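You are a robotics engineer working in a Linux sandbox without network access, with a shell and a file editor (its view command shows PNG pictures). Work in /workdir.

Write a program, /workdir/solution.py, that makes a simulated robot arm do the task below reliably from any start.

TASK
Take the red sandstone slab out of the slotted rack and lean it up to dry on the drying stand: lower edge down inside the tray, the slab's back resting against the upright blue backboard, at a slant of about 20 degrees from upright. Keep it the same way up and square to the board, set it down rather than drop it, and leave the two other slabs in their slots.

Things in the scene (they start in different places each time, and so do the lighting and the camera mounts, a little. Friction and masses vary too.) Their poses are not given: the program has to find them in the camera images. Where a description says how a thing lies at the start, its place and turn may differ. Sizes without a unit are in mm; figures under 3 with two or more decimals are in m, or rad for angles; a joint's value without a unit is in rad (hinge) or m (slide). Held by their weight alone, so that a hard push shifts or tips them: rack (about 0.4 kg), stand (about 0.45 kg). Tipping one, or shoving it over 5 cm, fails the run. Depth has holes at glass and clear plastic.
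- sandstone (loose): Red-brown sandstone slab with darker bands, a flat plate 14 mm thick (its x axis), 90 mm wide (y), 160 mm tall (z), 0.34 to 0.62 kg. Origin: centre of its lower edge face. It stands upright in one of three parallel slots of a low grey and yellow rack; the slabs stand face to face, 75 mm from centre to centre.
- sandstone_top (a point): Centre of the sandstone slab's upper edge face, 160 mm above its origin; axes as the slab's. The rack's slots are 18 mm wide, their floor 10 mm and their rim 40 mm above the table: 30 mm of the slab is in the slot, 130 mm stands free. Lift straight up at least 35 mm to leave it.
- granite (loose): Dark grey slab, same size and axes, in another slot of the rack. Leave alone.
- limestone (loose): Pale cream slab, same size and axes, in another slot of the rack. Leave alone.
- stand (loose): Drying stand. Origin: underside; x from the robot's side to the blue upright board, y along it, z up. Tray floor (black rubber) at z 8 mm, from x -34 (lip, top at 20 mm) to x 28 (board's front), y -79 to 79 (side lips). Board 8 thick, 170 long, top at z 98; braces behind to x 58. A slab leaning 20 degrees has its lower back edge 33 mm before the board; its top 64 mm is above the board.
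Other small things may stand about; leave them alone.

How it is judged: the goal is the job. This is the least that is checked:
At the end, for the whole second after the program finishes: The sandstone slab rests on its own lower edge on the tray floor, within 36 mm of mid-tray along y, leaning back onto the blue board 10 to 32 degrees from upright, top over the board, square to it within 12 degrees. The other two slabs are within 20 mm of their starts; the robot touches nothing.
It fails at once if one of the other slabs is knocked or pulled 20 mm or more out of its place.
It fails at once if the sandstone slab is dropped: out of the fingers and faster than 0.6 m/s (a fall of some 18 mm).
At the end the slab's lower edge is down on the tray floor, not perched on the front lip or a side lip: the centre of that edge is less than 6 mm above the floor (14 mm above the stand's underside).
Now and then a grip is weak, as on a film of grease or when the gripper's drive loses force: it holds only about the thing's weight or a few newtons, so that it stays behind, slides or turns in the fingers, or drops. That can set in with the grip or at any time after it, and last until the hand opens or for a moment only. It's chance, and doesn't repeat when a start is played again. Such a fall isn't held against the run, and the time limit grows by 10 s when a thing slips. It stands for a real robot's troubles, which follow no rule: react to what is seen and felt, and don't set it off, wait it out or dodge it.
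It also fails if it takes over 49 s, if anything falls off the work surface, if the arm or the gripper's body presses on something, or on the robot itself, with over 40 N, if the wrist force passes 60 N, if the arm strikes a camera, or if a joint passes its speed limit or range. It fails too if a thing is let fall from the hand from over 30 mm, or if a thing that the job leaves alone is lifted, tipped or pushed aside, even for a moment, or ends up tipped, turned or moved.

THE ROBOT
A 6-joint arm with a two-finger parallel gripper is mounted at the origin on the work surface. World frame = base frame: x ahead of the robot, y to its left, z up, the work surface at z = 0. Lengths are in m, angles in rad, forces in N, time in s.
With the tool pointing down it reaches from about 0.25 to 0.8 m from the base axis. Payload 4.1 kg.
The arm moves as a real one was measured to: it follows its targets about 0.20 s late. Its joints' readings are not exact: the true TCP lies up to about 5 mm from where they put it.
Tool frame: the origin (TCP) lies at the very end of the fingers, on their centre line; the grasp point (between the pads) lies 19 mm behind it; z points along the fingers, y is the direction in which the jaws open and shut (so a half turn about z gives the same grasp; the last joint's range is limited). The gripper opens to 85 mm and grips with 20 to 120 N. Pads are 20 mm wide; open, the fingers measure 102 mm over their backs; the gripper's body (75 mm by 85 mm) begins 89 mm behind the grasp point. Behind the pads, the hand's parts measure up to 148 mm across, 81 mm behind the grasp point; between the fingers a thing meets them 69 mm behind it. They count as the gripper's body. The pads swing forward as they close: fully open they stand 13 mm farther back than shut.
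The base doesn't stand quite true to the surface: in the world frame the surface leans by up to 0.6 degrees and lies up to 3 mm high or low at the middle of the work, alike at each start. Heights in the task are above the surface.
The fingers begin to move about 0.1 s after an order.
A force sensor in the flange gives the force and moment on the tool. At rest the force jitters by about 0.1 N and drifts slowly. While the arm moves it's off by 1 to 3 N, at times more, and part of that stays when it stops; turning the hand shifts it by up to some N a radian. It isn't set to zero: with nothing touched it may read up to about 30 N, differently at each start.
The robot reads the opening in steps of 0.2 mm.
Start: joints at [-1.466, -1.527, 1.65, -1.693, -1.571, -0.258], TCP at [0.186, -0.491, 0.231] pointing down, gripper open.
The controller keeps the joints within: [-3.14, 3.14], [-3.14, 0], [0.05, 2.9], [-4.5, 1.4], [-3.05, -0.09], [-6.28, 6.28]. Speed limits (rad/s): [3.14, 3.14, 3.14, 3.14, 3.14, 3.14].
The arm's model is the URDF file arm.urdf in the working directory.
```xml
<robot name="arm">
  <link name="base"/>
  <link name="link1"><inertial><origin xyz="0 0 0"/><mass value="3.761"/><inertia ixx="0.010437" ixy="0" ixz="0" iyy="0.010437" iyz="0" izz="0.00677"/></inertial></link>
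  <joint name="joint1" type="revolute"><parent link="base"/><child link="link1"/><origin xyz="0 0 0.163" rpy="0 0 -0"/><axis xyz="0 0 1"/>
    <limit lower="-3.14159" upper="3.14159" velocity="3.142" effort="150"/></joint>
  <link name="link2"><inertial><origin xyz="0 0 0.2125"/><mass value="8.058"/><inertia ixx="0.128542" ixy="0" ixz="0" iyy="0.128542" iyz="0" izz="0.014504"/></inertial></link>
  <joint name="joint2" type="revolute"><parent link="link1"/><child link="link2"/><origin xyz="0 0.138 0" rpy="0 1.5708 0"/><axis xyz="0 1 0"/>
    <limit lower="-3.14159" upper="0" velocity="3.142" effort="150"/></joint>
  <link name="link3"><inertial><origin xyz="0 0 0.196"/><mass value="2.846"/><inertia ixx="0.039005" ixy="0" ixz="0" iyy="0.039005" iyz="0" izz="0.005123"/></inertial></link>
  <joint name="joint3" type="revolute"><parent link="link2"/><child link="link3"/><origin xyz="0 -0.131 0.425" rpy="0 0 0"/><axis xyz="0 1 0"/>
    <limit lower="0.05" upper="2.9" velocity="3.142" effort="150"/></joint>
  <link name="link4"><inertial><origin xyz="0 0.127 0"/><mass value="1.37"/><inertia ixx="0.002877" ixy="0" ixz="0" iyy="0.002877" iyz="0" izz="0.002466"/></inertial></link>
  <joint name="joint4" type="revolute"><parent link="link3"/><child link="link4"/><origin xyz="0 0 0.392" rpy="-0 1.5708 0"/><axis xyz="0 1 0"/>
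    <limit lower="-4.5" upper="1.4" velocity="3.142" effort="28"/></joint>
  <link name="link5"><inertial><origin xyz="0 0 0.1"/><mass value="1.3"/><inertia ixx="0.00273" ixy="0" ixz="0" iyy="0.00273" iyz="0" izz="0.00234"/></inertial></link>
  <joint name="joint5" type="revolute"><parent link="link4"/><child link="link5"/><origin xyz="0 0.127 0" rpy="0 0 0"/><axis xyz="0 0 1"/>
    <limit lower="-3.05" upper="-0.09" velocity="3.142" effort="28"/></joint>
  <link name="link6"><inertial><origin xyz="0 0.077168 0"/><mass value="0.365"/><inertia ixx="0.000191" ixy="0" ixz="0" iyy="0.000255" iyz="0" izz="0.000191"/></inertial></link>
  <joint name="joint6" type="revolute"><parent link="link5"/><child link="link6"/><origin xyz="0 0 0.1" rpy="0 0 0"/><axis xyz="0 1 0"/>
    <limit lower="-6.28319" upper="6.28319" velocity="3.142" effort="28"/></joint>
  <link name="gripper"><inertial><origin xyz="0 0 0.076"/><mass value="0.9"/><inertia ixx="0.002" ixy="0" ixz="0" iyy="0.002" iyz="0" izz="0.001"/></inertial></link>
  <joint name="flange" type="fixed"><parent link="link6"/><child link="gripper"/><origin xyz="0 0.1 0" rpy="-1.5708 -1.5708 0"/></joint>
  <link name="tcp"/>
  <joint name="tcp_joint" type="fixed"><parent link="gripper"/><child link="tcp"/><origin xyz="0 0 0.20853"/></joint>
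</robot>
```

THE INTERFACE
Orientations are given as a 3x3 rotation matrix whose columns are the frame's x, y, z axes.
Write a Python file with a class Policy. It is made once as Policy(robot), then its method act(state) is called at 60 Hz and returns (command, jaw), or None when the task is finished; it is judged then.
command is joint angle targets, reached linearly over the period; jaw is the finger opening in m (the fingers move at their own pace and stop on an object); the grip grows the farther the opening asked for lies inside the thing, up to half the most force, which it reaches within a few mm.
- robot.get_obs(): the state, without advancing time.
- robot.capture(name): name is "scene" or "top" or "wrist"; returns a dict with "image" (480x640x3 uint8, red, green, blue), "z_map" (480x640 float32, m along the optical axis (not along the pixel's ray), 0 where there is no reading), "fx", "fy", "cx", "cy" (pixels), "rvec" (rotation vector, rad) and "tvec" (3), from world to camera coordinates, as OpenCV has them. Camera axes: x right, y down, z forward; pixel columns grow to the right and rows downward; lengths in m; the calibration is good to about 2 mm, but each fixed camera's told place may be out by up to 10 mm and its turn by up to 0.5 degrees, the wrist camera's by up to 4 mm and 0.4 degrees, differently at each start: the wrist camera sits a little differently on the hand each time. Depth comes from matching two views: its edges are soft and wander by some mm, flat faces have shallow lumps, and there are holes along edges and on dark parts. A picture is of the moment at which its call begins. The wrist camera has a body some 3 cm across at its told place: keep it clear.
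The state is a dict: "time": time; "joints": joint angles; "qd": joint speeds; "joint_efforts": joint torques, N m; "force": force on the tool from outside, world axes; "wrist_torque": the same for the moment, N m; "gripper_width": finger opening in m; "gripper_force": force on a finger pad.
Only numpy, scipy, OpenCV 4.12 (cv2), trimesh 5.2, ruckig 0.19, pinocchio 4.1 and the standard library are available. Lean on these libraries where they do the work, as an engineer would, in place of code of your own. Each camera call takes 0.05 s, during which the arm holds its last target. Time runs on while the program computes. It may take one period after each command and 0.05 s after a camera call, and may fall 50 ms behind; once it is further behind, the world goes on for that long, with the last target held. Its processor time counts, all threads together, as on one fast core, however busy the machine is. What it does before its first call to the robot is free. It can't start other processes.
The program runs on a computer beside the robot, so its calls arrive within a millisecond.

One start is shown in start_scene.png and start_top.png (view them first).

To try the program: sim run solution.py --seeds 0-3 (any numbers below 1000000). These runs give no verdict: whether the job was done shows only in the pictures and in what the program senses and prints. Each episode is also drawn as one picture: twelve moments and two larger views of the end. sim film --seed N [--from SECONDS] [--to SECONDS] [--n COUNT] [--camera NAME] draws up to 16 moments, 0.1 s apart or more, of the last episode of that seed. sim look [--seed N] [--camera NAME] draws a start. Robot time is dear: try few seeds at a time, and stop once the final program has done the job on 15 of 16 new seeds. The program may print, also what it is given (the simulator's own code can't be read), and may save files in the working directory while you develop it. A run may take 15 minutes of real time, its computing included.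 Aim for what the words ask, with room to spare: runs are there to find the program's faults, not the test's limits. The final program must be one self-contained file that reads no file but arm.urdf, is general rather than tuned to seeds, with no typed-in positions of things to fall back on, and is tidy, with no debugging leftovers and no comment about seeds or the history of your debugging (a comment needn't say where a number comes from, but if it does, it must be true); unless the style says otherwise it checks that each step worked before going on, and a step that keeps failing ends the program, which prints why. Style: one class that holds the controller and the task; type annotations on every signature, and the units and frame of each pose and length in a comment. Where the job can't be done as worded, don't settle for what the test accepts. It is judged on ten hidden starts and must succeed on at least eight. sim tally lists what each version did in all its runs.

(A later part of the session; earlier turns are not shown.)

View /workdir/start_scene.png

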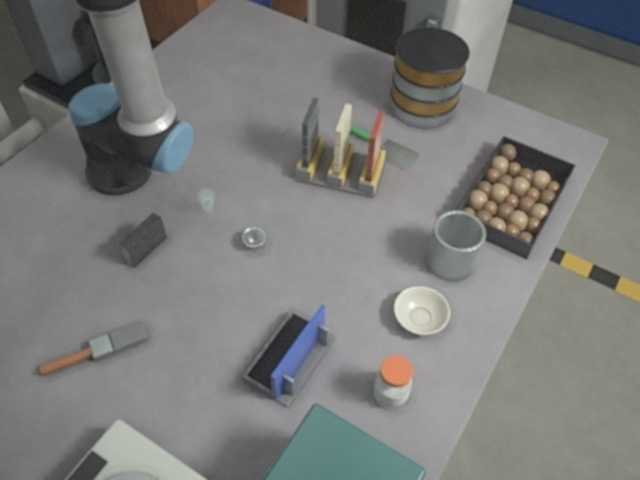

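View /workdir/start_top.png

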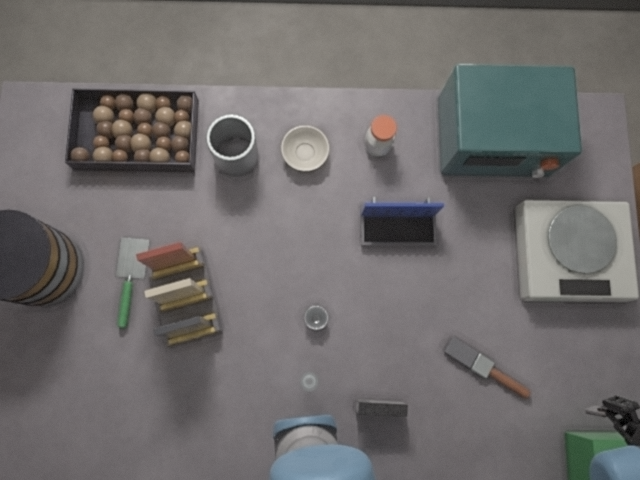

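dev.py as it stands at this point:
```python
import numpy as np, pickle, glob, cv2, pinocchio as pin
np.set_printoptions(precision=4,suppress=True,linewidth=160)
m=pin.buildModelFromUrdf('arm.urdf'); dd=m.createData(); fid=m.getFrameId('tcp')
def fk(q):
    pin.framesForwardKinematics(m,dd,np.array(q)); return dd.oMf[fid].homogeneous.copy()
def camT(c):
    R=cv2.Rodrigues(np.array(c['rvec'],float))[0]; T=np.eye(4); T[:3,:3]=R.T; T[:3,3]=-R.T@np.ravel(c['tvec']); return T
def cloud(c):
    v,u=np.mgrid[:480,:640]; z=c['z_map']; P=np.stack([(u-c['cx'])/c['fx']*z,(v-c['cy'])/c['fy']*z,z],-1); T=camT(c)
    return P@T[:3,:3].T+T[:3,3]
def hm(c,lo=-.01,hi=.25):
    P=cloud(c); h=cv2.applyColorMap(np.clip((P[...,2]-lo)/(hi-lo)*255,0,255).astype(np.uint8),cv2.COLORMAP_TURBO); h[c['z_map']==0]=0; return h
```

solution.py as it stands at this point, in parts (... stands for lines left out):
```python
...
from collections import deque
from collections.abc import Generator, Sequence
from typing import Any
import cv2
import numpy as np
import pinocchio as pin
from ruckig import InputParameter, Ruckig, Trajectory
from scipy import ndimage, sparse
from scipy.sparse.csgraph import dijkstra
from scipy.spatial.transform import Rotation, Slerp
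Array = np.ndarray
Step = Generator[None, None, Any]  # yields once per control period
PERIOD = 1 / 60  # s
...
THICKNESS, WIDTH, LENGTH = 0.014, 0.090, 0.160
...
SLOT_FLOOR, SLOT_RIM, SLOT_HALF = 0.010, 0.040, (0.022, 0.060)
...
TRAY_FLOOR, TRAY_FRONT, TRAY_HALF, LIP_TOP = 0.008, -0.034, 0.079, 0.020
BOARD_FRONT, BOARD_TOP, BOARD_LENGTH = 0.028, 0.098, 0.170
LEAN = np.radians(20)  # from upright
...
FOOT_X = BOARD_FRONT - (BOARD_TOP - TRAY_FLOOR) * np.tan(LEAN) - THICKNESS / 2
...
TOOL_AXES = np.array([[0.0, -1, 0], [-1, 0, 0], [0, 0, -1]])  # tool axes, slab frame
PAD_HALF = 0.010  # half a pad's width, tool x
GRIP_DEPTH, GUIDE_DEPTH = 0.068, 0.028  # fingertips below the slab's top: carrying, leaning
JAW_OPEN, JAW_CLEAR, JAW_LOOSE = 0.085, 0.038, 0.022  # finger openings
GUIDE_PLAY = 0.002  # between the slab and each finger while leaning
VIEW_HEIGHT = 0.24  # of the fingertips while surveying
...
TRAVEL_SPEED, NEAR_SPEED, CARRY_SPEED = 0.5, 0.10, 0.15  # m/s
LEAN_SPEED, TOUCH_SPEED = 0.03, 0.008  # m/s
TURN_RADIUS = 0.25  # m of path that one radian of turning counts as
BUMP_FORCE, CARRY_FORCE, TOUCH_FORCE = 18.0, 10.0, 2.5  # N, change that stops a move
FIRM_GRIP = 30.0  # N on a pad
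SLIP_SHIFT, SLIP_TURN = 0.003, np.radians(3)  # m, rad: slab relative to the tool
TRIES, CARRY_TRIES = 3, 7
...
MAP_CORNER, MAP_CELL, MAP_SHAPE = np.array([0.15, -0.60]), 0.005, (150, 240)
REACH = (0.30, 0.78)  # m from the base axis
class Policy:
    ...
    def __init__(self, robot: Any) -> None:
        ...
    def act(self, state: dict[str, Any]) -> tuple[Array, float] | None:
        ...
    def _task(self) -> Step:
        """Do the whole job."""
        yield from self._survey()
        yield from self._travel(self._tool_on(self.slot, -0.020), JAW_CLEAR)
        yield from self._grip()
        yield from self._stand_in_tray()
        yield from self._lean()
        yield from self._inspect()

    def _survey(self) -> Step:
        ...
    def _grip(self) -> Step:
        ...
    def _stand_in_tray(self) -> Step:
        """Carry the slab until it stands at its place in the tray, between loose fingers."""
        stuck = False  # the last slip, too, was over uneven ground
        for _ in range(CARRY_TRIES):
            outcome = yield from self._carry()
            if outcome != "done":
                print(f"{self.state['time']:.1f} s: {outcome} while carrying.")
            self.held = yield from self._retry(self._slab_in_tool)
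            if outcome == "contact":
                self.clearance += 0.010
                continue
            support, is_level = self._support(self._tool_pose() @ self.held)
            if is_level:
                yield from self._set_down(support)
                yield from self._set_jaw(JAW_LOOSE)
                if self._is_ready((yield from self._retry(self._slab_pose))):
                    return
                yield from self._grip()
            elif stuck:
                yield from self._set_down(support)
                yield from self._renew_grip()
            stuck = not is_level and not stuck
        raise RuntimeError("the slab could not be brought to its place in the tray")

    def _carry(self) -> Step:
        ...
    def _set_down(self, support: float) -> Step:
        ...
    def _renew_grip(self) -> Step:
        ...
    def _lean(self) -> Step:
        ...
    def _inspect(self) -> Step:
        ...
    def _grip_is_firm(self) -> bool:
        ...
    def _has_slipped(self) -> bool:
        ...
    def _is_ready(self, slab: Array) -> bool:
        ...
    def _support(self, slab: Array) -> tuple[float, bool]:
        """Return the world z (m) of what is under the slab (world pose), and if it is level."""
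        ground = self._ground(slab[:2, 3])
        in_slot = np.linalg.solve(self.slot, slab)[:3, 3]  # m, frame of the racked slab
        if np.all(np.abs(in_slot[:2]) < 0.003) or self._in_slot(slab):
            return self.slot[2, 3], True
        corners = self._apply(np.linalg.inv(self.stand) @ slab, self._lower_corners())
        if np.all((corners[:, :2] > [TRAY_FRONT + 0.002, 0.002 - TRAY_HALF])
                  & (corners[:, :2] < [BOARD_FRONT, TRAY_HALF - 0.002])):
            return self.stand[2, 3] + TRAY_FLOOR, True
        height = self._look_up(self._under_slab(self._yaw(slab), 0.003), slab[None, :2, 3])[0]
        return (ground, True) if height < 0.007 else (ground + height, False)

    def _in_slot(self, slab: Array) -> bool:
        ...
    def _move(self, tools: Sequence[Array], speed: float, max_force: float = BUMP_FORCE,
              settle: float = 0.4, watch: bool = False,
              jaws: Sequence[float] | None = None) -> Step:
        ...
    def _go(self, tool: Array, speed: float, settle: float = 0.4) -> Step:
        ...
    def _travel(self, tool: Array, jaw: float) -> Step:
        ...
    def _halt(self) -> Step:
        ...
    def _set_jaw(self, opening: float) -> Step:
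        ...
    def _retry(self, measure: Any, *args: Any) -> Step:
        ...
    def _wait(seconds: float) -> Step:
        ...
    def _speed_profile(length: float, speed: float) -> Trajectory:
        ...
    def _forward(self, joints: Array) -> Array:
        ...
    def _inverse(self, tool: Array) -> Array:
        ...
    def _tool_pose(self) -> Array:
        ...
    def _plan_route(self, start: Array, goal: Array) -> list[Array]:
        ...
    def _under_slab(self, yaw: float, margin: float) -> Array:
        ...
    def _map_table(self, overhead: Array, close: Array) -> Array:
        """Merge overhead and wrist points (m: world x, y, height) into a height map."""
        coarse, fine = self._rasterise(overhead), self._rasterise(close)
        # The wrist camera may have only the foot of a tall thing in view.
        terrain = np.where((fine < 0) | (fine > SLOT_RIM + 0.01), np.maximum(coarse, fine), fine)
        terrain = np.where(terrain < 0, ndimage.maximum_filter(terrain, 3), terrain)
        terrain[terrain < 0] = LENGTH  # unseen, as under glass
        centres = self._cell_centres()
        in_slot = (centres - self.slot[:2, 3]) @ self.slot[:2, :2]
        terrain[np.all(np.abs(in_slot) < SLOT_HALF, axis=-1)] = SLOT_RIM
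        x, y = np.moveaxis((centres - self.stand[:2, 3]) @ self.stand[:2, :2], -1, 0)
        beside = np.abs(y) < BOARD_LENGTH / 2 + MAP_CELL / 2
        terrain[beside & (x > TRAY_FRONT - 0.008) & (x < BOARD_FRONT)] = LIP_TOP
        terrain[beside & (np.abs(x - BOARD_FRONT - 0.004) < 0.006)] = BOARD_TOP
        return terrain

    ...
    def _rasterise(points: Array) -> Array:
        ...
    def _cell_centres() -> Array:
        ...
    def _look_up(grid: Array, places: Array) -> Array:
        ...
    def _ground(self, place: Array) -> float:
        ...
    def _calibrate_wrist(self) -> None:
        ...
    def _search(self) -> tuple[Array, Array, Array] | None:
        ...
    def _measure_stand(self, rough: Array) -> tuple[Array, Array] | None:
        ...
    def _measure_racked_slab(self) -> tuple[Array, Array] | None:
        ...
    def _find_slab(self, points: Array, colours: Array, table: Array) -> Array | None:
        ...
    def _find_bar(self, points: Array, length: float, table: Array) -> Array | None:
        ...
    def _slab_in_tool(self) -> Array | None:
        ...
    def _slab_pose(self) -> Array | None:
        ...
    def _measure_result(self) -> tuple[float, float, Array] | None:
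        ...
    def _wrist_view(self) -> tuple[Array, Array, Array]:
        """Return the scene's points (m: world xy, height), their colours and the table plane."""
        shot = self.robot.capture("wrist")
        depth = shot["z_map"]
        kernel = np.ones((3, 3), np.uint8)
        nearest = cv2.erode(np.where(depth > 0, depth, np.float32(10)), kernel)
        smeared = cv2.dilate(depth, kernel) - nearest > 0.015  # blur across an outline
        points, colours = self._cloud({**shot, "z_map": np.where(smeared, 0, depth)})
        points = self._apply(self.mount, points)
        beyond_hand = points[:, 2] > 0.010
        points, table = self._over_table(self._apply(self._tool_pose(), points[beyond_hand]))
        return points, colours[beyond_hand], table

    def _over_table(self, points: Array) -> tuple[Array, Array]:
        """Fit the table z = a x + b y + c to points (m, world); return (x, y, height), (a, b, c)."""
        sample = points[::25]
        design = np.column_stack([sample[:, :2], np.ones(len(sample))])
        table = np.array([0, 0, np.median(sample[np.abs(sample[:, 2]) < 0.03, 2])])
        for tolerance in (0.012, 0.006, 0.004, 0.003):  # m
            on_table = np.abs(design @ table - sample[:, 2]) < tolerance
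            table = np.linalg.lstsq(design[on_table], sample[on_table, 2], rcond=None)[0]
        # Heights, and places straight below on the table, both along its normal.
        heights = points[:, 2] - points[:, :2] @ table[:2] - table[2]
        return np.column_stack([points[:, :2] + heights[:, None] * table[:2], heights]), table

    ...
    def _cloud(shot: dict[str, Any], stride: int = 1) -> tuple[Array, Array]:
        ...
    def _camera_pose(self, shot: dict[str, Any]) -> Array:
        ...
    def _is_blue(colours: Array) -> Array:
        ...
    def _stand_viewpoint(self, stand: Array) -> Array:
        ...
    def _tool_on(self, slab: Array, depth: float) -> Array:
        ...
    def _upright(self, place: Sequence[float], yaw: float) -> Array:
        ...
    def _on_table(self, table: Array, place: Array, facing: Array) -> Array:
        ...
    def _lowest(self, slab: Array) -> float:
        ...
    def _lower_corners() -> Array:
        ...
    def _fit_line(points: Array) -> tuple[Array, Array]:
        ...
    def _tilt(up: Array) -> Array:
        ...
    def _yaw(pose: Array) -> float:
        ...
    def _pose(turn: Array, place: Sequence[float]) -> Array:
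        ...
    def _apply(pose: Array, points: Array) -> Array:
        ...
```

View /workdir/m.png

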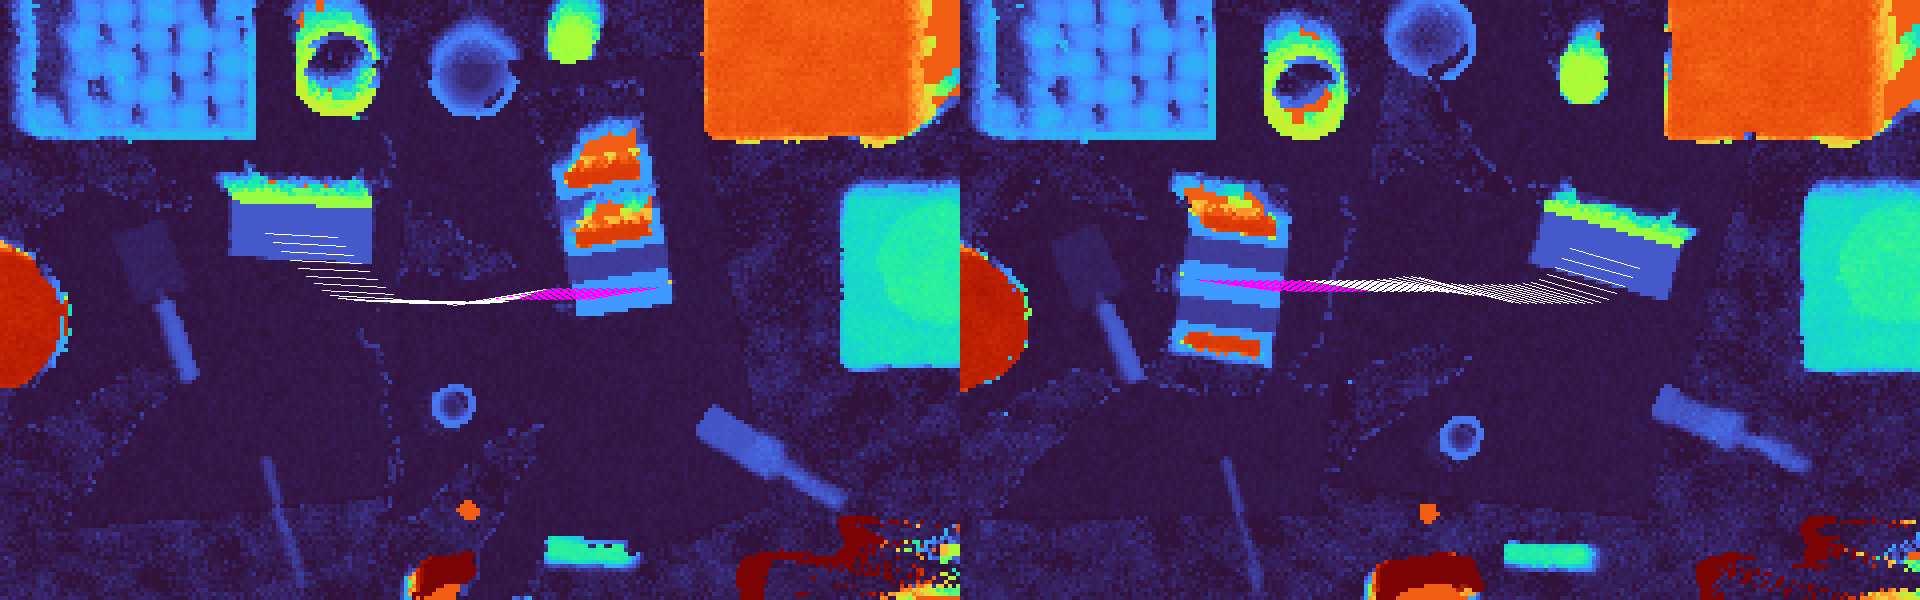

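```bash
cd /workdir; python - <<'E'
s=open('solution.py').read()
a=s.index('        kernel = np.ones((3, 3), np.uint8)'); b=s.index('    def _over_table')
s=s[:a]+'''        filled = np.where(depth > 0, depth, np.float32(np.inf))
        smeared = cv2.dilate(depth, None) - cv2.erode(filled, None) > 0.015  # across an outline
        tips = np.linalg.norm(self.mount[:3, 3])  # m from the camera
        on_hand = cv2.erode(filled, np.ones((13, 13), np.uint8)) < tips + 0.010
        points, colours = self._cloud({**shot, "z_map": np.where(smeared | on_hand, 0, depth)})
        points, table = self._over_table(self._apply(self._tool_pose() @ self.mount, points))
        return points, colours, table

'''+s[b:]
s=s.replace('''        # The wrist camera may have only''','''        is_low = (coarse >= 0) & (coarse < 0.012)
        coarse[is_low] = np.maximum(ndimage.minimum_filter(coarse, 3), 0)[is_low]  # depth lumps
        # The wrist camera may have only''')
s=s.replace('''        yield from self._grip()
        yield from self._stand_in_tray()''','''        yield from self._grip()
        self.slot = self._tool_pose() @ self.held
        yield from self._stand_in_tray()''')
s=s.replace("height < 0.007","height < 0.009")
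open('solution.py','w').write(s)
E
cat > wrap.txt <<'E'

import pickle as _pk, time as _tm
_Base = Policy
class Policy(_Base):
    def __init__(s, robot):
        s.log=[]; s.ev=[]; s.routes=[]; super().__init__(robot)
    def act(s, st):
        r=super().act(st); s.log.append((st,s.target.copy(),s.jaw))
        if r is not None: r=s.inject(r)
        if r is None:
            f=f'data/run_{_tm.time_ns()%10**12}.pkl'; _pk.dump(dict(log=s.log,ev=s.ev,routes=s.routes,terrain=s.terrain,stand=s.stand,slot=s.slot),open(f,'wb')); print(f)
        return r
    def inject(s,r): return r
    def _slab_in_tool(s):
        T=super()._slab_in_tool(); s.ev.append((s.state['time'],T)); return T
    def _plan_route(s,a,b):
        r=super()._plan_route(a,b); s.routes.append(r); s.t_route=s.state['time']; print(f"  route t={s.state['time']:.1f} n={len(r)} maxz={max(T[2,3] for T in r):.3f}"); return r
    def _is_ready(s,slab):
        l=np.linalg.inv(s.stand)@slab; r=super()._is_ready(slab); print(f"  ready t={s.state['time']:.1f}",r,(l[:3,3]*1e3).round(1),Rotation.from_matrix(l[:3,:3]).as_rotvec(degrees=True).round(1)); return r
    def _support(s,slab):
        r=super()._support(slab); print('  support',r,'low',round(s._lowest(slab),4),'held',(s.held[:3,3]*1e3).round(1),np.degrees(s.held[0,2]).round(1)); return r
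E
cat solution.py wrap.txt > devsol.py; python off.py >/dev/null && sim run devsol.py --seeds 0-2
```

```text
seed 0: ran (20.5 s)
  peaks (forces smoothed over 0.04 s; joint_speed as a share of its limit): {'wrist_N': 4.91, 'joint_speed': 0.51}
  printed:
      route t=7.1 n=31 maxz=0.053
      support (np.float64(0.0066507219534661065), True) low 0.012 held [ 0.2  0.  91.8] 0.3
      ready t=13.2 True [-12.6   0.1   8.5] [ 0.1  0.1 -0. ]
    Done at 19.1 s: lean 19.1 deg, skew 0.3 deg, lower edge at [-9.9  1.  10.9] mm in the stand frame.
    data/run_499630172486.pkl
seed 1: ran (22.07 s)
  peaks (forces smoothed over 0.04 s; joint_speed as a share of its limit): {'wrist_N': 6.62, 'joint_speed': 0.49}
  printed:
      route t=7.8 n=43 maxz=0.051
      support (np.float64(0.007077750754227543), True) low 0.0124 held [ 0.4  0.  92.1] 0.2
      ready t=14.7 True [-12.7  -0.8   8.4] [0.1 0.1 0. ]
    Done at 20.7 s: lean 20.2 deg, skew -0.1 deg, lower edge at [-11.7   0.8  10.7] mm in the stand frame.
    data/run_504129447644.pkl
seed 2: ran (26.83 s)
  peaks (forces smoothed over 0.04 s; joint_speed as a share of its limit): {'wrist_N': 5.16, 'joint_speed': 0.51}
  printed:
      route t=7.3 n=49 maxz=0.051
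    8.6 s: slip while carrying.
      support (np.float64(0.009204090461552975), True) low 0.0415 held [ 0.6  0.  96.8] 0.1
      ready t=11.1 False [-165.8  440.4    6.8] [-0.2  0.1  7.4]
      route t=12.2 n=49 maxz=0.051
      support (np.float64(0.004315961221978744), True) low 0.0098 held [ 0.3  0.  92.1] -0.0
      ready t=19.4 True [-12.8   0.2   8.3] [ 0.1  0.1 -0. ]
    Done at 25.5 s: lean 20.9 deg, skew -0.0 deg, lower edge at [-12.7   1.1  10.8] mm in the stand frame.
    data/run_532905495996.pkl
seed 0 drawn, picture: /workdir/pics/film_13_0.png
seed 1 drawn, picture: /workdir/pics/film_13_1.png
seed 2 drawn, picture: /workdir/pics/film_13_2.png
3 run
```

View /workdir/pics/film_13_2.png

```bash
cd /workdir; cat > show.py <<'E'
from dev import *
import sys
d=pickle.load(open(sys.argv[1],'rb')); a,b,dt=map(float,sys.argv[2:5]); ev=d['ev']; f0=d['log'][0][0]['force']; last=-1
for st,q,j in d['log']:
    t=st['time']
    if a<=t<=b and t-last>=dt-1e-3:
        last=t; A=fk(st['joints']);B=fk(q); e=[T for tt,T in ev if abs(tt-t)<1e-6]
        s='' if not e else 'None' if e[0] is None else f"{(e[0][:3,3]*1e3).round(1)} {np.degrees(e[0][0,2]):.1f} slabz {(A@e[0])[2,3]*1e3:.1f}"
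        print(f"{t:.2f}",(A[:3,3]*1e3).round(1),((B-A)[:3,3]*1e3).round(1),(st['force']-f0).round(1),round(j*1e3,1),round(st['gripper_width']*1e3,1),round(st['gripper_force'],1),s)
E
python show.py data/run_532905495996.pkl 6.8 12.3 .06;  python show.py data/run_532905495996.pkl 18 23.5 .1; sim tally
```

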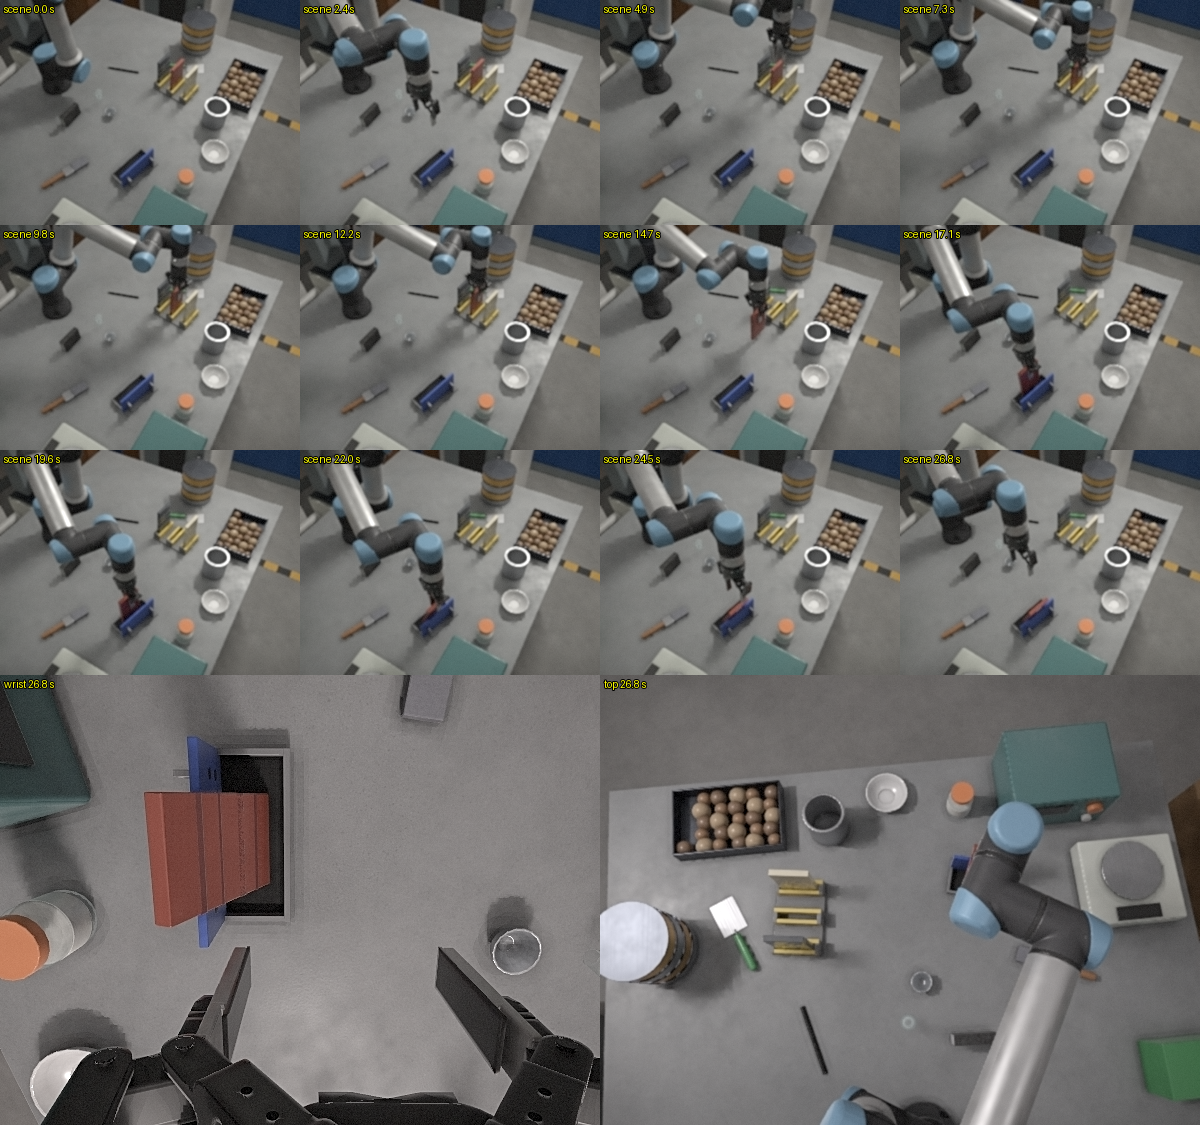

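```text
6.80 [544.1 256.1 101.6] [ 0.   0.  -0.4] [ 0.1 -0.5  0.2] 38.0 38.0 0.0 
6.87 [544.1 256.1 101.4] [ 0.   0.  -0.2] [-0.1 -0.6  0.6] 38.0 38.0 0.0 
6.93 [544.1 256.1 101.3] [-0.   0.  -0.1] [-0.1 -0.6  0.6] 0.0 38.0 0.0 
7.00 [544.1 256.1 101.2] [ 0.  -0.  -0.1] [-0.1 -0.4  0.4] 0.0 38.0 0.0 
7.07 [544.1 256.1 101.2] [-0.  -0.  -0.1] [-0.1 -0.7  0.4] 0.0 29.6 0.0 
7.13 [544.1 256.1 101.2] [-0.  0. -0.] [-0.3 -0.6  0.5] 0.0 19.6 0.0 
7.20 [544.2 256.1 101.4] [-0.1 -0.  -0.2] [-0.7 -0.1  3.9] 0.0 13.0 60.8 
7.27 [544.2 256.1 101.3] [-0.1 -0.  -0.2] [-0.5 -0.4  1.9] 0.0 13.0 60.4 
7.33 [544.2 256.1 101.4] [-0.1 -0.  -0.2] [-0.4 -0.4  1.9] 0.0 13.0 60.4 
7.47 [544.2 256.1 101.4] [-0.1 -0.   1.7] [-0.5 -0.4  2.1] 0.0 13.0 60.4 [ 0.5  0.  92.1] 0.2 slabz 9.3
7.53 [544.2 256.1 101.4] [-0.1 -0.   5.7] [-0.1 -0.5  1.5] 0.0 13.0 60.4 [ 0.3  0.  92.1] 0.2 slabz 9.3
7.60 [544.  256.1 101.4] [ 0.  -0.  11.7] [-0.2 -0.5 -3.2] 0.0 13.0 59.8 [ 0.   0.  92.2] 0.3 slabz 9.3
7.67 [543.7 256.  102. ] [ 0.3  0.1 17.7] [-0.3 -0.5 -4.8] 0.0 13.0 59.6 [ 0.4  0.  92.2] 0.2 slabz 9.9
7.73 [543.7 256.  104.2] [ 0.4  0.1 22.2] [-0.7 -0.7 -5.7] 0.0 13.0 59.6 [ 0.3  0.  92.1] 0.2 slabz 12.1
7.80 [543.7 256.  108.1] [ 0.3  0.1 25. ] [-1.  -0.5 -5.1] 0.0 13.0 59.6 [ 0.3  0.  92.1] 0.2 slabz 15.9
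7.87 [543.7 256.  113.2] [ 0.3  0.1 25.4] [-1.4 -0.8 -5.2] 0.0 13.0 59.6 [ 0.   0.  92.1] 0.2 slabz 21.1
7.93 [543.8 256.  119. ] [ 0.2  0.1 23. ] [-1.1 -1.1 -5.1] 0.0 13.0 59.6 [ 0.1  0.  92.1] 0.3 slabz 26.9
8.00 [543.8 256.  125.2] [ 0.2  0.1 18.1] [-0.4 -0.6 -4.2] 0.0 13.0 59.7 [ 0.3  0.  92.1] 0.2 slabz 33.0
8.07 [543.9 256.  131. ] [ 0.1  0.  12.3] [-0.9  0.1 -3.6] 0.0 13.0 59.7 [ 0.4  0.  92.2] 0.2 slabz 38.8
8.13 [544.  256.  135.8] [0.  0.  7.5] [-0.5 -0.4 -2.7] 0.0 13.2 36.7 [ 0.3  0.  94.6] 0.2 slabz 41.2
8.20 [543.8 256.  138.9] [0. 0. 0.] [-0.2 -0.7 -4.3] 0.0 12.7 66.0 [ 0.3  0.  96.8] 0.2 slabz 42.1
8.27 [543.8 256.  140.8] [-0.  -0.  -1.9] [-0.7 -0.4 -4.8] 0.0 12.7 66.0 
8.33 [543.9 256.  141.4] [-0.  -0.  -2.5] [-0.3 -0.5 -4.3] 0.0 12.7 66.0 
8.40 [543.7 256.  140.5] [ 0.1  0.  -1.6] [-0.1 -0.4 -4.8] 0.0 12.7 66.0 
8.47 [543.6 256.  139.6] [ 0.3  0.  -0.7] [ 0.3 -0.8 -4.6] 0.0 12.7 66.0 
8.53 [543.6 255.9 139. ] [ 0.3  0.1 -0.1] [-0.1 -0.4 -4.4] 0.0 12.7 66.0 
8.60 [543.6 256.  138.7] [0.3 0.  0.2] [-0.1 -0.8 -4.6] 0.0 12.7 66.0 [ 0.6  0.  96.8] 0.1 slabz 41.9
8.67 [543.6 256.  138.6] [0.3 0.1 0.3] [-0.2 -0.8 -4.4] 0.0 12.7 66.0 
8.73 [543.6 255.9 138.5] [ 0.3  0.  -0.9] [-0.1 -0.7 -4.7] 0.0 12.7 66.0 
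8.80 [543.6 256.  138.4] [ 0.2  0.  -4.2] [-0.2 -0.8 -4.1] 0.0 12.7 66.0 
8.87 [543.6 255.9 137.6] [ 0.  -0.1 -8.9] [-0.2 -0.6 -3.4] 0.0 12.7 66.0 
8.93 [543.6 255.9 135.4] [ -0.1  -0.1 -13.4] [-0.3 -0.4 -3.8] 0.0 12.7 66.0 
9.00 [543.6 255.9 131.7] [ -0.2  -0.2 -15.5] [-1.1 -0.5 -3.3] 0.0 12.7 66.0 
9.07 [543.5 255.9 126.7] [ -0.1  -0.1 -14.2] [-0.2 -1.  -3.9] 0.0 12.7 66.0 
9.13 [543.3 255.8 121.6] [  0.   -0.1 -10.5] [-0.3 -1.4 -5. ] 0.0 12.7 66.0 
9.20 [543.1 255.7 117.2] [ 0.2  0.  -6.2] [ 0.  -0.3 -5.4] 0.0 12.7 66.0 
9.27 [543.  255.7 114.2] [ 0.3  0.  -3.2] [-0.2 -0.7 -4.9] 0.0 12.7 66.0 
9.33 [543.  255.7 112.5] [ 0.3  0.1 -1.4] [-0.2 -0.7 -4.3] 0.0 12.7 66.0 
9.40 [543.  255.7 111.5] [ 0.4  0.1 -0.5] [-0.4 -0.3 -3.9] 0.0 12.7 66.0 
9.47 [543.  255.7 111.1] [ 0.3  0.  -0. ] [-0.4 -0.5 -3.9] 0.0 12.7 66.0 
9.53 [543.  255.6 110.8] [0.3 0.1 0.2] [-0.4 -0.8 -3.8] 0.0 12.7 66.0 
9.60 [543.  255.6 110.7] [0.3 0.1 0.3] [-0.5 -0.8 -3.9] 0.0 12.7 66.0 
9.67 [543.  255.6 110.6] [ 0.3  0.1 -0. ] [-0.5 -0.5 -3.8] 0.0 12.7 66.0 
9.73 [543.  255.6 110.6] [ 0.3  0.1 -0.5] [-0.6 -0.8 -3.8] 0.0 12.7 66.0 
9.80 [543.  255.6 110.3] [ 0.2  0.1 -0.8] [-0.4 -0.8 -3.7] 0.0 12.7 66.0 
9.87 [543.  255.6 110. ] [ 0.2  0.1 -0.9] [-0.6 -0.5 -3.9] 0.0 12.7 66.0 
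9.93 [543.  255.6 109.6] [ 0.2  0.1 -1.1] [-0.5 -0.9 -4.2] 0.0 12.7 66.0 
10.00 [543.  255.6 109.1] [ 0.2  0.1 -1.1] [-0.6 -0.6 -3.7] 0.0 12.7 66.0 
10.07 [543.  255.6 108.6] [ 0.2  0.1 -1.2] [-0.6 -0.8 -3.7] 0.0 12.7 66.0 
10.13 [542.9 255.6 108. ] [ 0.2  0.  -1.1] [-0.3 -0.9 -4.1] 0.0 12.7 66.0 
10.20 [542.9 255.6 107.5] [ 0.2  0.1 -1.2] [-0.5 -0.9 -4. ] 0.0 12.7 66.0 
10.27 [542.9 255.6 107. ] [ 0.3  0.1 -1.1] [-0.3 -0.9 -4.2] 0.0 12.7 66.0 
10.33 [542.9 255.6 106.4] [ 0.3  0.1 -1.1] [-0.3 -0.7 -4.2] 0.0 12.7 66.0 
10.40 [543.  255.7 106.1] [0. 0. 0.] [-1.2  0.2  1.1] 0.0 12.7 66.7 
10.47 [543.1 255.7 106. ] [-0.1 -0.   0.1] [-2.1 -0.8  5. ] 0.0 12.7 67.2 
10.53 [543.1 255.8 106. ] [-0.1 -0.1  0. ] [-1.4 -0.5  2.6] 0.0 12.7 66.9 
10.60 [543.  255.8 106. ] [-0.  -0.1  0.1] [-1.2 -0.4  1.6] 0.0 12.7 66.8 
10.67 [543.  255.7 106. ] [ 0. -0.  0.] [-0.7 -0.2  0.8] 0.0 12.7 66.7 
10.73 [543.  255.7 106.1] [-0. -0. -0.] [-0.7 -0.1  0.6] 0.0 12.7 66.6 
10.82 [542.9 255.7 106. ] [ 0.  -0.   0.1] [-0.4 -0.4  0.4] 22.0 12.7 66.6 
10.88 [542.9 255.7 106. ] [ 0.  -0.1  0. ] [-0.7 -0.4  0.3] 22.0 12.7 66.6 
10.95 [542.9 255.7 106. ] [0.  0.  0.1] [-0.2 -0.8  0.4] 22.0 18.9 0.0 
11.02 [543.  255.7 106.1] [0. 0. 0.] [-0.4 -0.8  0.3] 22.0 22.1 0.0 
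11.08 [543.  255.7 106. ] [0. 0. 0.] [-0.2 -0.9  0.3] 22.0 22.1 0.0 
11.25 [543.  255.7 106.1] [ 0.  0. -0.] [-0.3 -0.6  0. ] 22.0 22.1 0.0 
11.32 [543.  255.7 106.1] [ 0.1 -0.1 -1.2] [-0.2 -0.7  0.4] 22.0 22.1 0.0 
11.38 [543.  255.7 106. ] [ 0.1 -0.2 -3.4] [-0.3 -1.1  0.3] 22.0 22.1 0.0 
11.45 [543.1 255.6 105.3] [ 0.  -0.3 -4. ] [-0.4 -0.8  0.6] 22.0 22.1 0.0 
11.52 [543.1 255.5 104. ] [ 0.  -0.2 -2.8] [-0.1 -0.8 -0. ] 22.0 22.1 0.0 
11.58 [543.1 255.4 102.8] [ 0.1 -0.1 -1.6] [-0.1 -0.7 -0.4] 22.0 22.1 0.0 
11.65 [543.1 255.4 102. ] [ 0.  -0.1 -0.8] [-0.4 -0.7  0.3] 22.0 22.1 0.0 
11.72 [543.1 255.3 101.6] [ 0.  -0.  -0.4] [-0.1 -0.6  0.4] 22.0 22.1 0.0 
11.78 [543.1 255.3 101.4] [ 0.   0.  -0.2] [-0.1 -0.6  0.5] 22.0 22.1 0.0 
11.85 [543.1 255.3 101.2] [ 0.  -0.  -0.1] [-0.1 -0.7  0.6] 22.0 22.1 0.0 
11.92 [543.1 255.3 101.2] [ 0.  -0.  -0.1] [-0.3 -0.5  0.7] 0.0 22.1 0.0 
11.98 [543.1 255.3 101.2] [ 0. -0. -0.] [-0.1 -0.6  0.5] 0.0 22.1 0.0 
12.05 [543.1 255.3 101.2] [-0. -0. -0.] [-0.  -0.7  0.5] 0.0 18.4 0.0 
12.12 [543.2 255.3 101.3] [-0.1 -0.  -0.1] [ 0.8 -0.2  2.2] 0.0 13.0 60.2 
12.18 [543.2 255.3 101.3] [-0.1 -0.  -0.2] [-0.3 -0.4  1.9] 0.0 13.0 60.1 
18.00 [ 575.5 -210.   102.1] [ 0.2 -0.2 -0.5] [-0.5 -0.7 -3.8] 0.0 13.0 59.4 
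18.10 [ 575.5 -210.   101.7] [ 0.2 -0.1 -0.9] [-0.5 -0.4 -3.9] 0.0 13.0 59.4 
18.20 [ 575.5 -210.   101. ] [ 0.2 -0.1 -1. ] [-0.4 -0.6 -3.6] 0.0 13.0 59.4 
18.30 [ 575.5 -210.   100.3] [ 0.2 -0.1 -1.1] [-0.5 -0.3 -3.5] 0.0 13.0 59.4 
18.40 [ 575.5 -210.    99.5] [ 0.2 -0.1 -1.1] [-0.4 -0.4 -3.8] 0.0 13.0 59.4 
18.50 [ 575.4 -210.    98.8] [ 0.2 -0.1 -1.2] [-0.5  0.1 -4. ] 0.0 13.0 59.4 
18.60 [ 575.4 -209.9   98. ] [ 0.2 -0.1 -1.2] [-0.5 -0.4 -4.2] 0.0 13.0 59.4 
18.70 [ 575.4 -209.9   97.2] [ 0.2 -0.1 -1.2] [-0.6 -0.9 -2.7] 0.0 13.0 59.4 
18.80 [ 575.6 -210.1   97. ] [-0.1  0.2  0.1] [-1.9 -1.   3.1] 0.0 13.0 60.3 
18.90 [ 575.5 -210.1   97. ] [-0.1  0.1  0. ] [-1.3 -0.9  1.2] 0.0 13.0 60.1 
19.00 [ 575.4 -210.    97. ] [-0.   0.1  0. ] [-1.1 -1.1  0.5] 0.0 13.0 60.0 
19.13 [ 575.4 -210.    97.1] [0.  0.1 0. ] [-0.9 -0.9  0.4] 22.0 13.0 60.0 
19.23 [ 575.4 -209.9   97. ] [0.1 0.  0.1] [-1.  -0.1 -0.7] 22.0 14.2 0.1 
19.33 [ 575.4 -209.9   97. ] [0. 0. 0.] [-0.4 -0.4  0.3] 22.0 22.1 0.0 
19.43 [ 575.4 -209.9   97.1] [-0. -0.  0.] [-0.5 -0.3  0.4] 22.0 22.1 0.0 
19.57 [ 575.4 -209.9   97. ] [0.  0.  0.1] [-0.5 -0.2  0.2] 22.0 22.1 0.0 
19.67 [ 575.4 -209.9   97.1] [-0.  -0.   2.6] [-0.4 -0.5  0.4] 22.0 22.1 0.0 
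19.77 [ 575.3 -209.9   98. ] [-0.  -0.2  9.3] [-0.1 -0.4 -0. ] 22.0 22.1 0.0 
19.87 [ 575.3 -209.9  101.8] [-0.1 -0.3 15.5] [-0.8 -0.2 -1. ] 22.0 22.1 0.0 
19.97 [ 575.2 -210.1  108.8] [-0.1 -0.3 18.5] [-0.6 -0.5 -1.6] 22.0 22.1 0.0 
20.07 [ 575.3 -210.3  117.7] [-0.3 -0.2 16.8] [-0.5 -0.7 -0.1] 22.0 22.1 0.0 
20.17 [ 575.3 -210.5  126.3] [-0.2 -0.1 10.4] [-0.5 -0.8 -0.2] 22.0 22.1 0.0 
20.27 [ 575.2 -210.5  132.3] [-0.2  0.   4.5] [-0.4 -0.1 -0.4] 22.0 22.1 0.0 
20.37 [ 575.1 -210.6  135. ] [-0.1  0.   1.7] [-0.8 -0.7 -0.6] 22.0 22.1 0.0 
20.47 [ 575.  -210.5  136.1] [ 0.3 -0.1  0.6] [-0.5 -0.5 -0.5] 21.5 22.1 0.0 
20.57 [ 575.2 -210.5  136.6] [ 2.9 -0.8  0.1] [-0.5 -0.8 -0.9] 18.6 21.8 0.0 
20.67 [ 576.3 -210.9  136.6] [ 4.6 -1.3 -0.1] [-0.5 -0.4 -0.3] 19.2 18.9 0.0 
20.77 [ 578.4 -211.5  136.6] [ 5.4 -1.5 -0.3] [-0.5 -0.3 -0. ] 19.8 19.1 0.0 
20.87 [ 581.  -212.2  136.5] [ 5.7 -1.5 -0.5] [-1.1 -1.2  0. ] 20.4 19.6 0.1 
20.97 [ 583.8 -213.   136.2] [ 5.8 -1.5 -0.6] [-0.6 -0.8  0.4] 21.0 20.3 0.1 
21.07 [ 586.7 -213.7  136. ] [ 5.8 -1.6 -0.8] [-1.   0.2  0.3] 21.6 20.8 0.0 
21.17 [ 589.6 -214.5  135.6] [ 5.8 -1.6 -0.9] [-1.2 -0.5  0.4] 22.3 21.6 0.0 
21.27 [ 592.4 -215.3  135.2] [ 5.8 -1.5 -1. ] [-1.3 -0.1 -0.1] 22.9 22.1 0.0 
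21.37 [ 595.3 -216.   134.7] [ 5.8 -1.6 -1.2] [-0.2 -0.7 -1.2] 23.6 22.8 1.4 
21.47 [ 598.1 -216.8  134.1] [ 5.7 -1.5 -1.3] [-1.5 -0.5 -0.1] 24.2 23.3 0.0 
21.57 [ 601.  -217.6  133.5] [ 5.7 -1.6 -1.5] [-0.8 -0.9 -0.2] 24.9 24.0 0.1 
21.67 [ 603.8 -218.3  132.8] [ 5.7 -1.5 -1.6] [-1.1 -0.6  0.5] 25.6 24.7 0.2 
21.77 [ 606.6 -219.1  132.1] [ 5.6 -1.5 -1.7] [-0.8 -0.9  0. ] 26.3 25.5 0.2 
21.87 [ 609.4 -219.9  131.2] [ 5.6 -1.5 -1.9] [-0.3 -1.4 -0.1] 27.0 26.2 0.2 
21.97 [ 612.1 -220.6  130.3] [ 5.5 -1.5 -2. ] [-0.8 -1.4  0.1] 27.8 26.9 0.2 
22.07 [ 614.9 -221.3  129.3] [ 5.5 -1.5 -2.1] [ 0.  -1.2  0.1] 28.5 27.7 0.2 
22.17 [ 617.6 -222.1  128.3] [ 5.4 -1.4 -2.2] [-0.8 -0.8  0.2] 29.3 28.4 0.2 
22.27 [ 620.2 -222.8  127.2] [ 3.5 -0.9 -1.5] [-0.4 -0.9 -0.2] 29.5 29.2 0.3 
22.37 [ 622.3 -223.3  126.3] [ 1.5 -0.4 -0.6] [-0.2 -0.9  0.2] 29.5 29.4 0.1 
22.47 [ 623.2 -223.5  125.9] [ 0.6 -0.2 -0.2] [-0.8 -0.9 -0.1] 29.5 29.6 0.0 
22.57 [ 623.6 -223.7  125.8] [ 0.2 -0.1 -0.1] [-0.9 -0.9  0.1] 29.5 29.6 0.0 
22.67 [ 623.7 -223.7  125.7] [ 0.1 -0.  -0. ] [-1.  -0.8  0.1] 29.5 29.6 0.0 
22.77 [ 623.8 -223.7  125.7] [ 0. -0. -0.] [-1.  -1.1  0.2] 33.0 29.6 0.0 
22.87 [ 623.7 -223.7  125.6] [0. 0. 0.] [-0.9 -0.9  0.2] 37.1 31.8 0.0 
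22.97 [ 623.8 -223.7  125.7] [-0. -0. -0.] [-1.  -1.   0.2] 41.2 36.0 0.0 
23.07 [ 623.8 -223.7  125.7] [ 0. -0.  0.] [-1.  -0.8  0.1] 45.4 40.2 0.0 
23.17 [ 623.8 -223.7  125.7] [-0. -0.  0.] [-1.  -1.   0.2] 49.5 44.3 0.0 
23.27 [ 623.8 -223.8  125.7] [ 0.  0. -0.] [-1.  -0.9  0.2] 49.5 48.5 0.0 
23.37 [ 623.8 -223.7  125.6] [ 0. -0.  0.] [-1.  -0.8  0.5] 49.5 49.5 0.0 
23.47 [ 623.8 -223.7  125.7] [ 0.  -0.   1.3] [-1.1 -0.9  0.1] 49.5 49.5 0.0 
version 1, grab.py: 8 runs, on seeds 0-7; peak wrist force 0 N, highest fall 0 mm, largest shift of a thing to be left alone 0 mm
version 2, probe.py: 2 runs, on seeds 1-2; peak wrist force 7 N, highest fall 0 mm, largest shift of a thing to be left alone 1 mm
version 3, devsol.py: 3 runs, on seeds 0-2; peak wrist force 7 N, highest fall 0 mm, largest shift of a thing to be left alone 0 mm
The program as it stands hasn't run.
```

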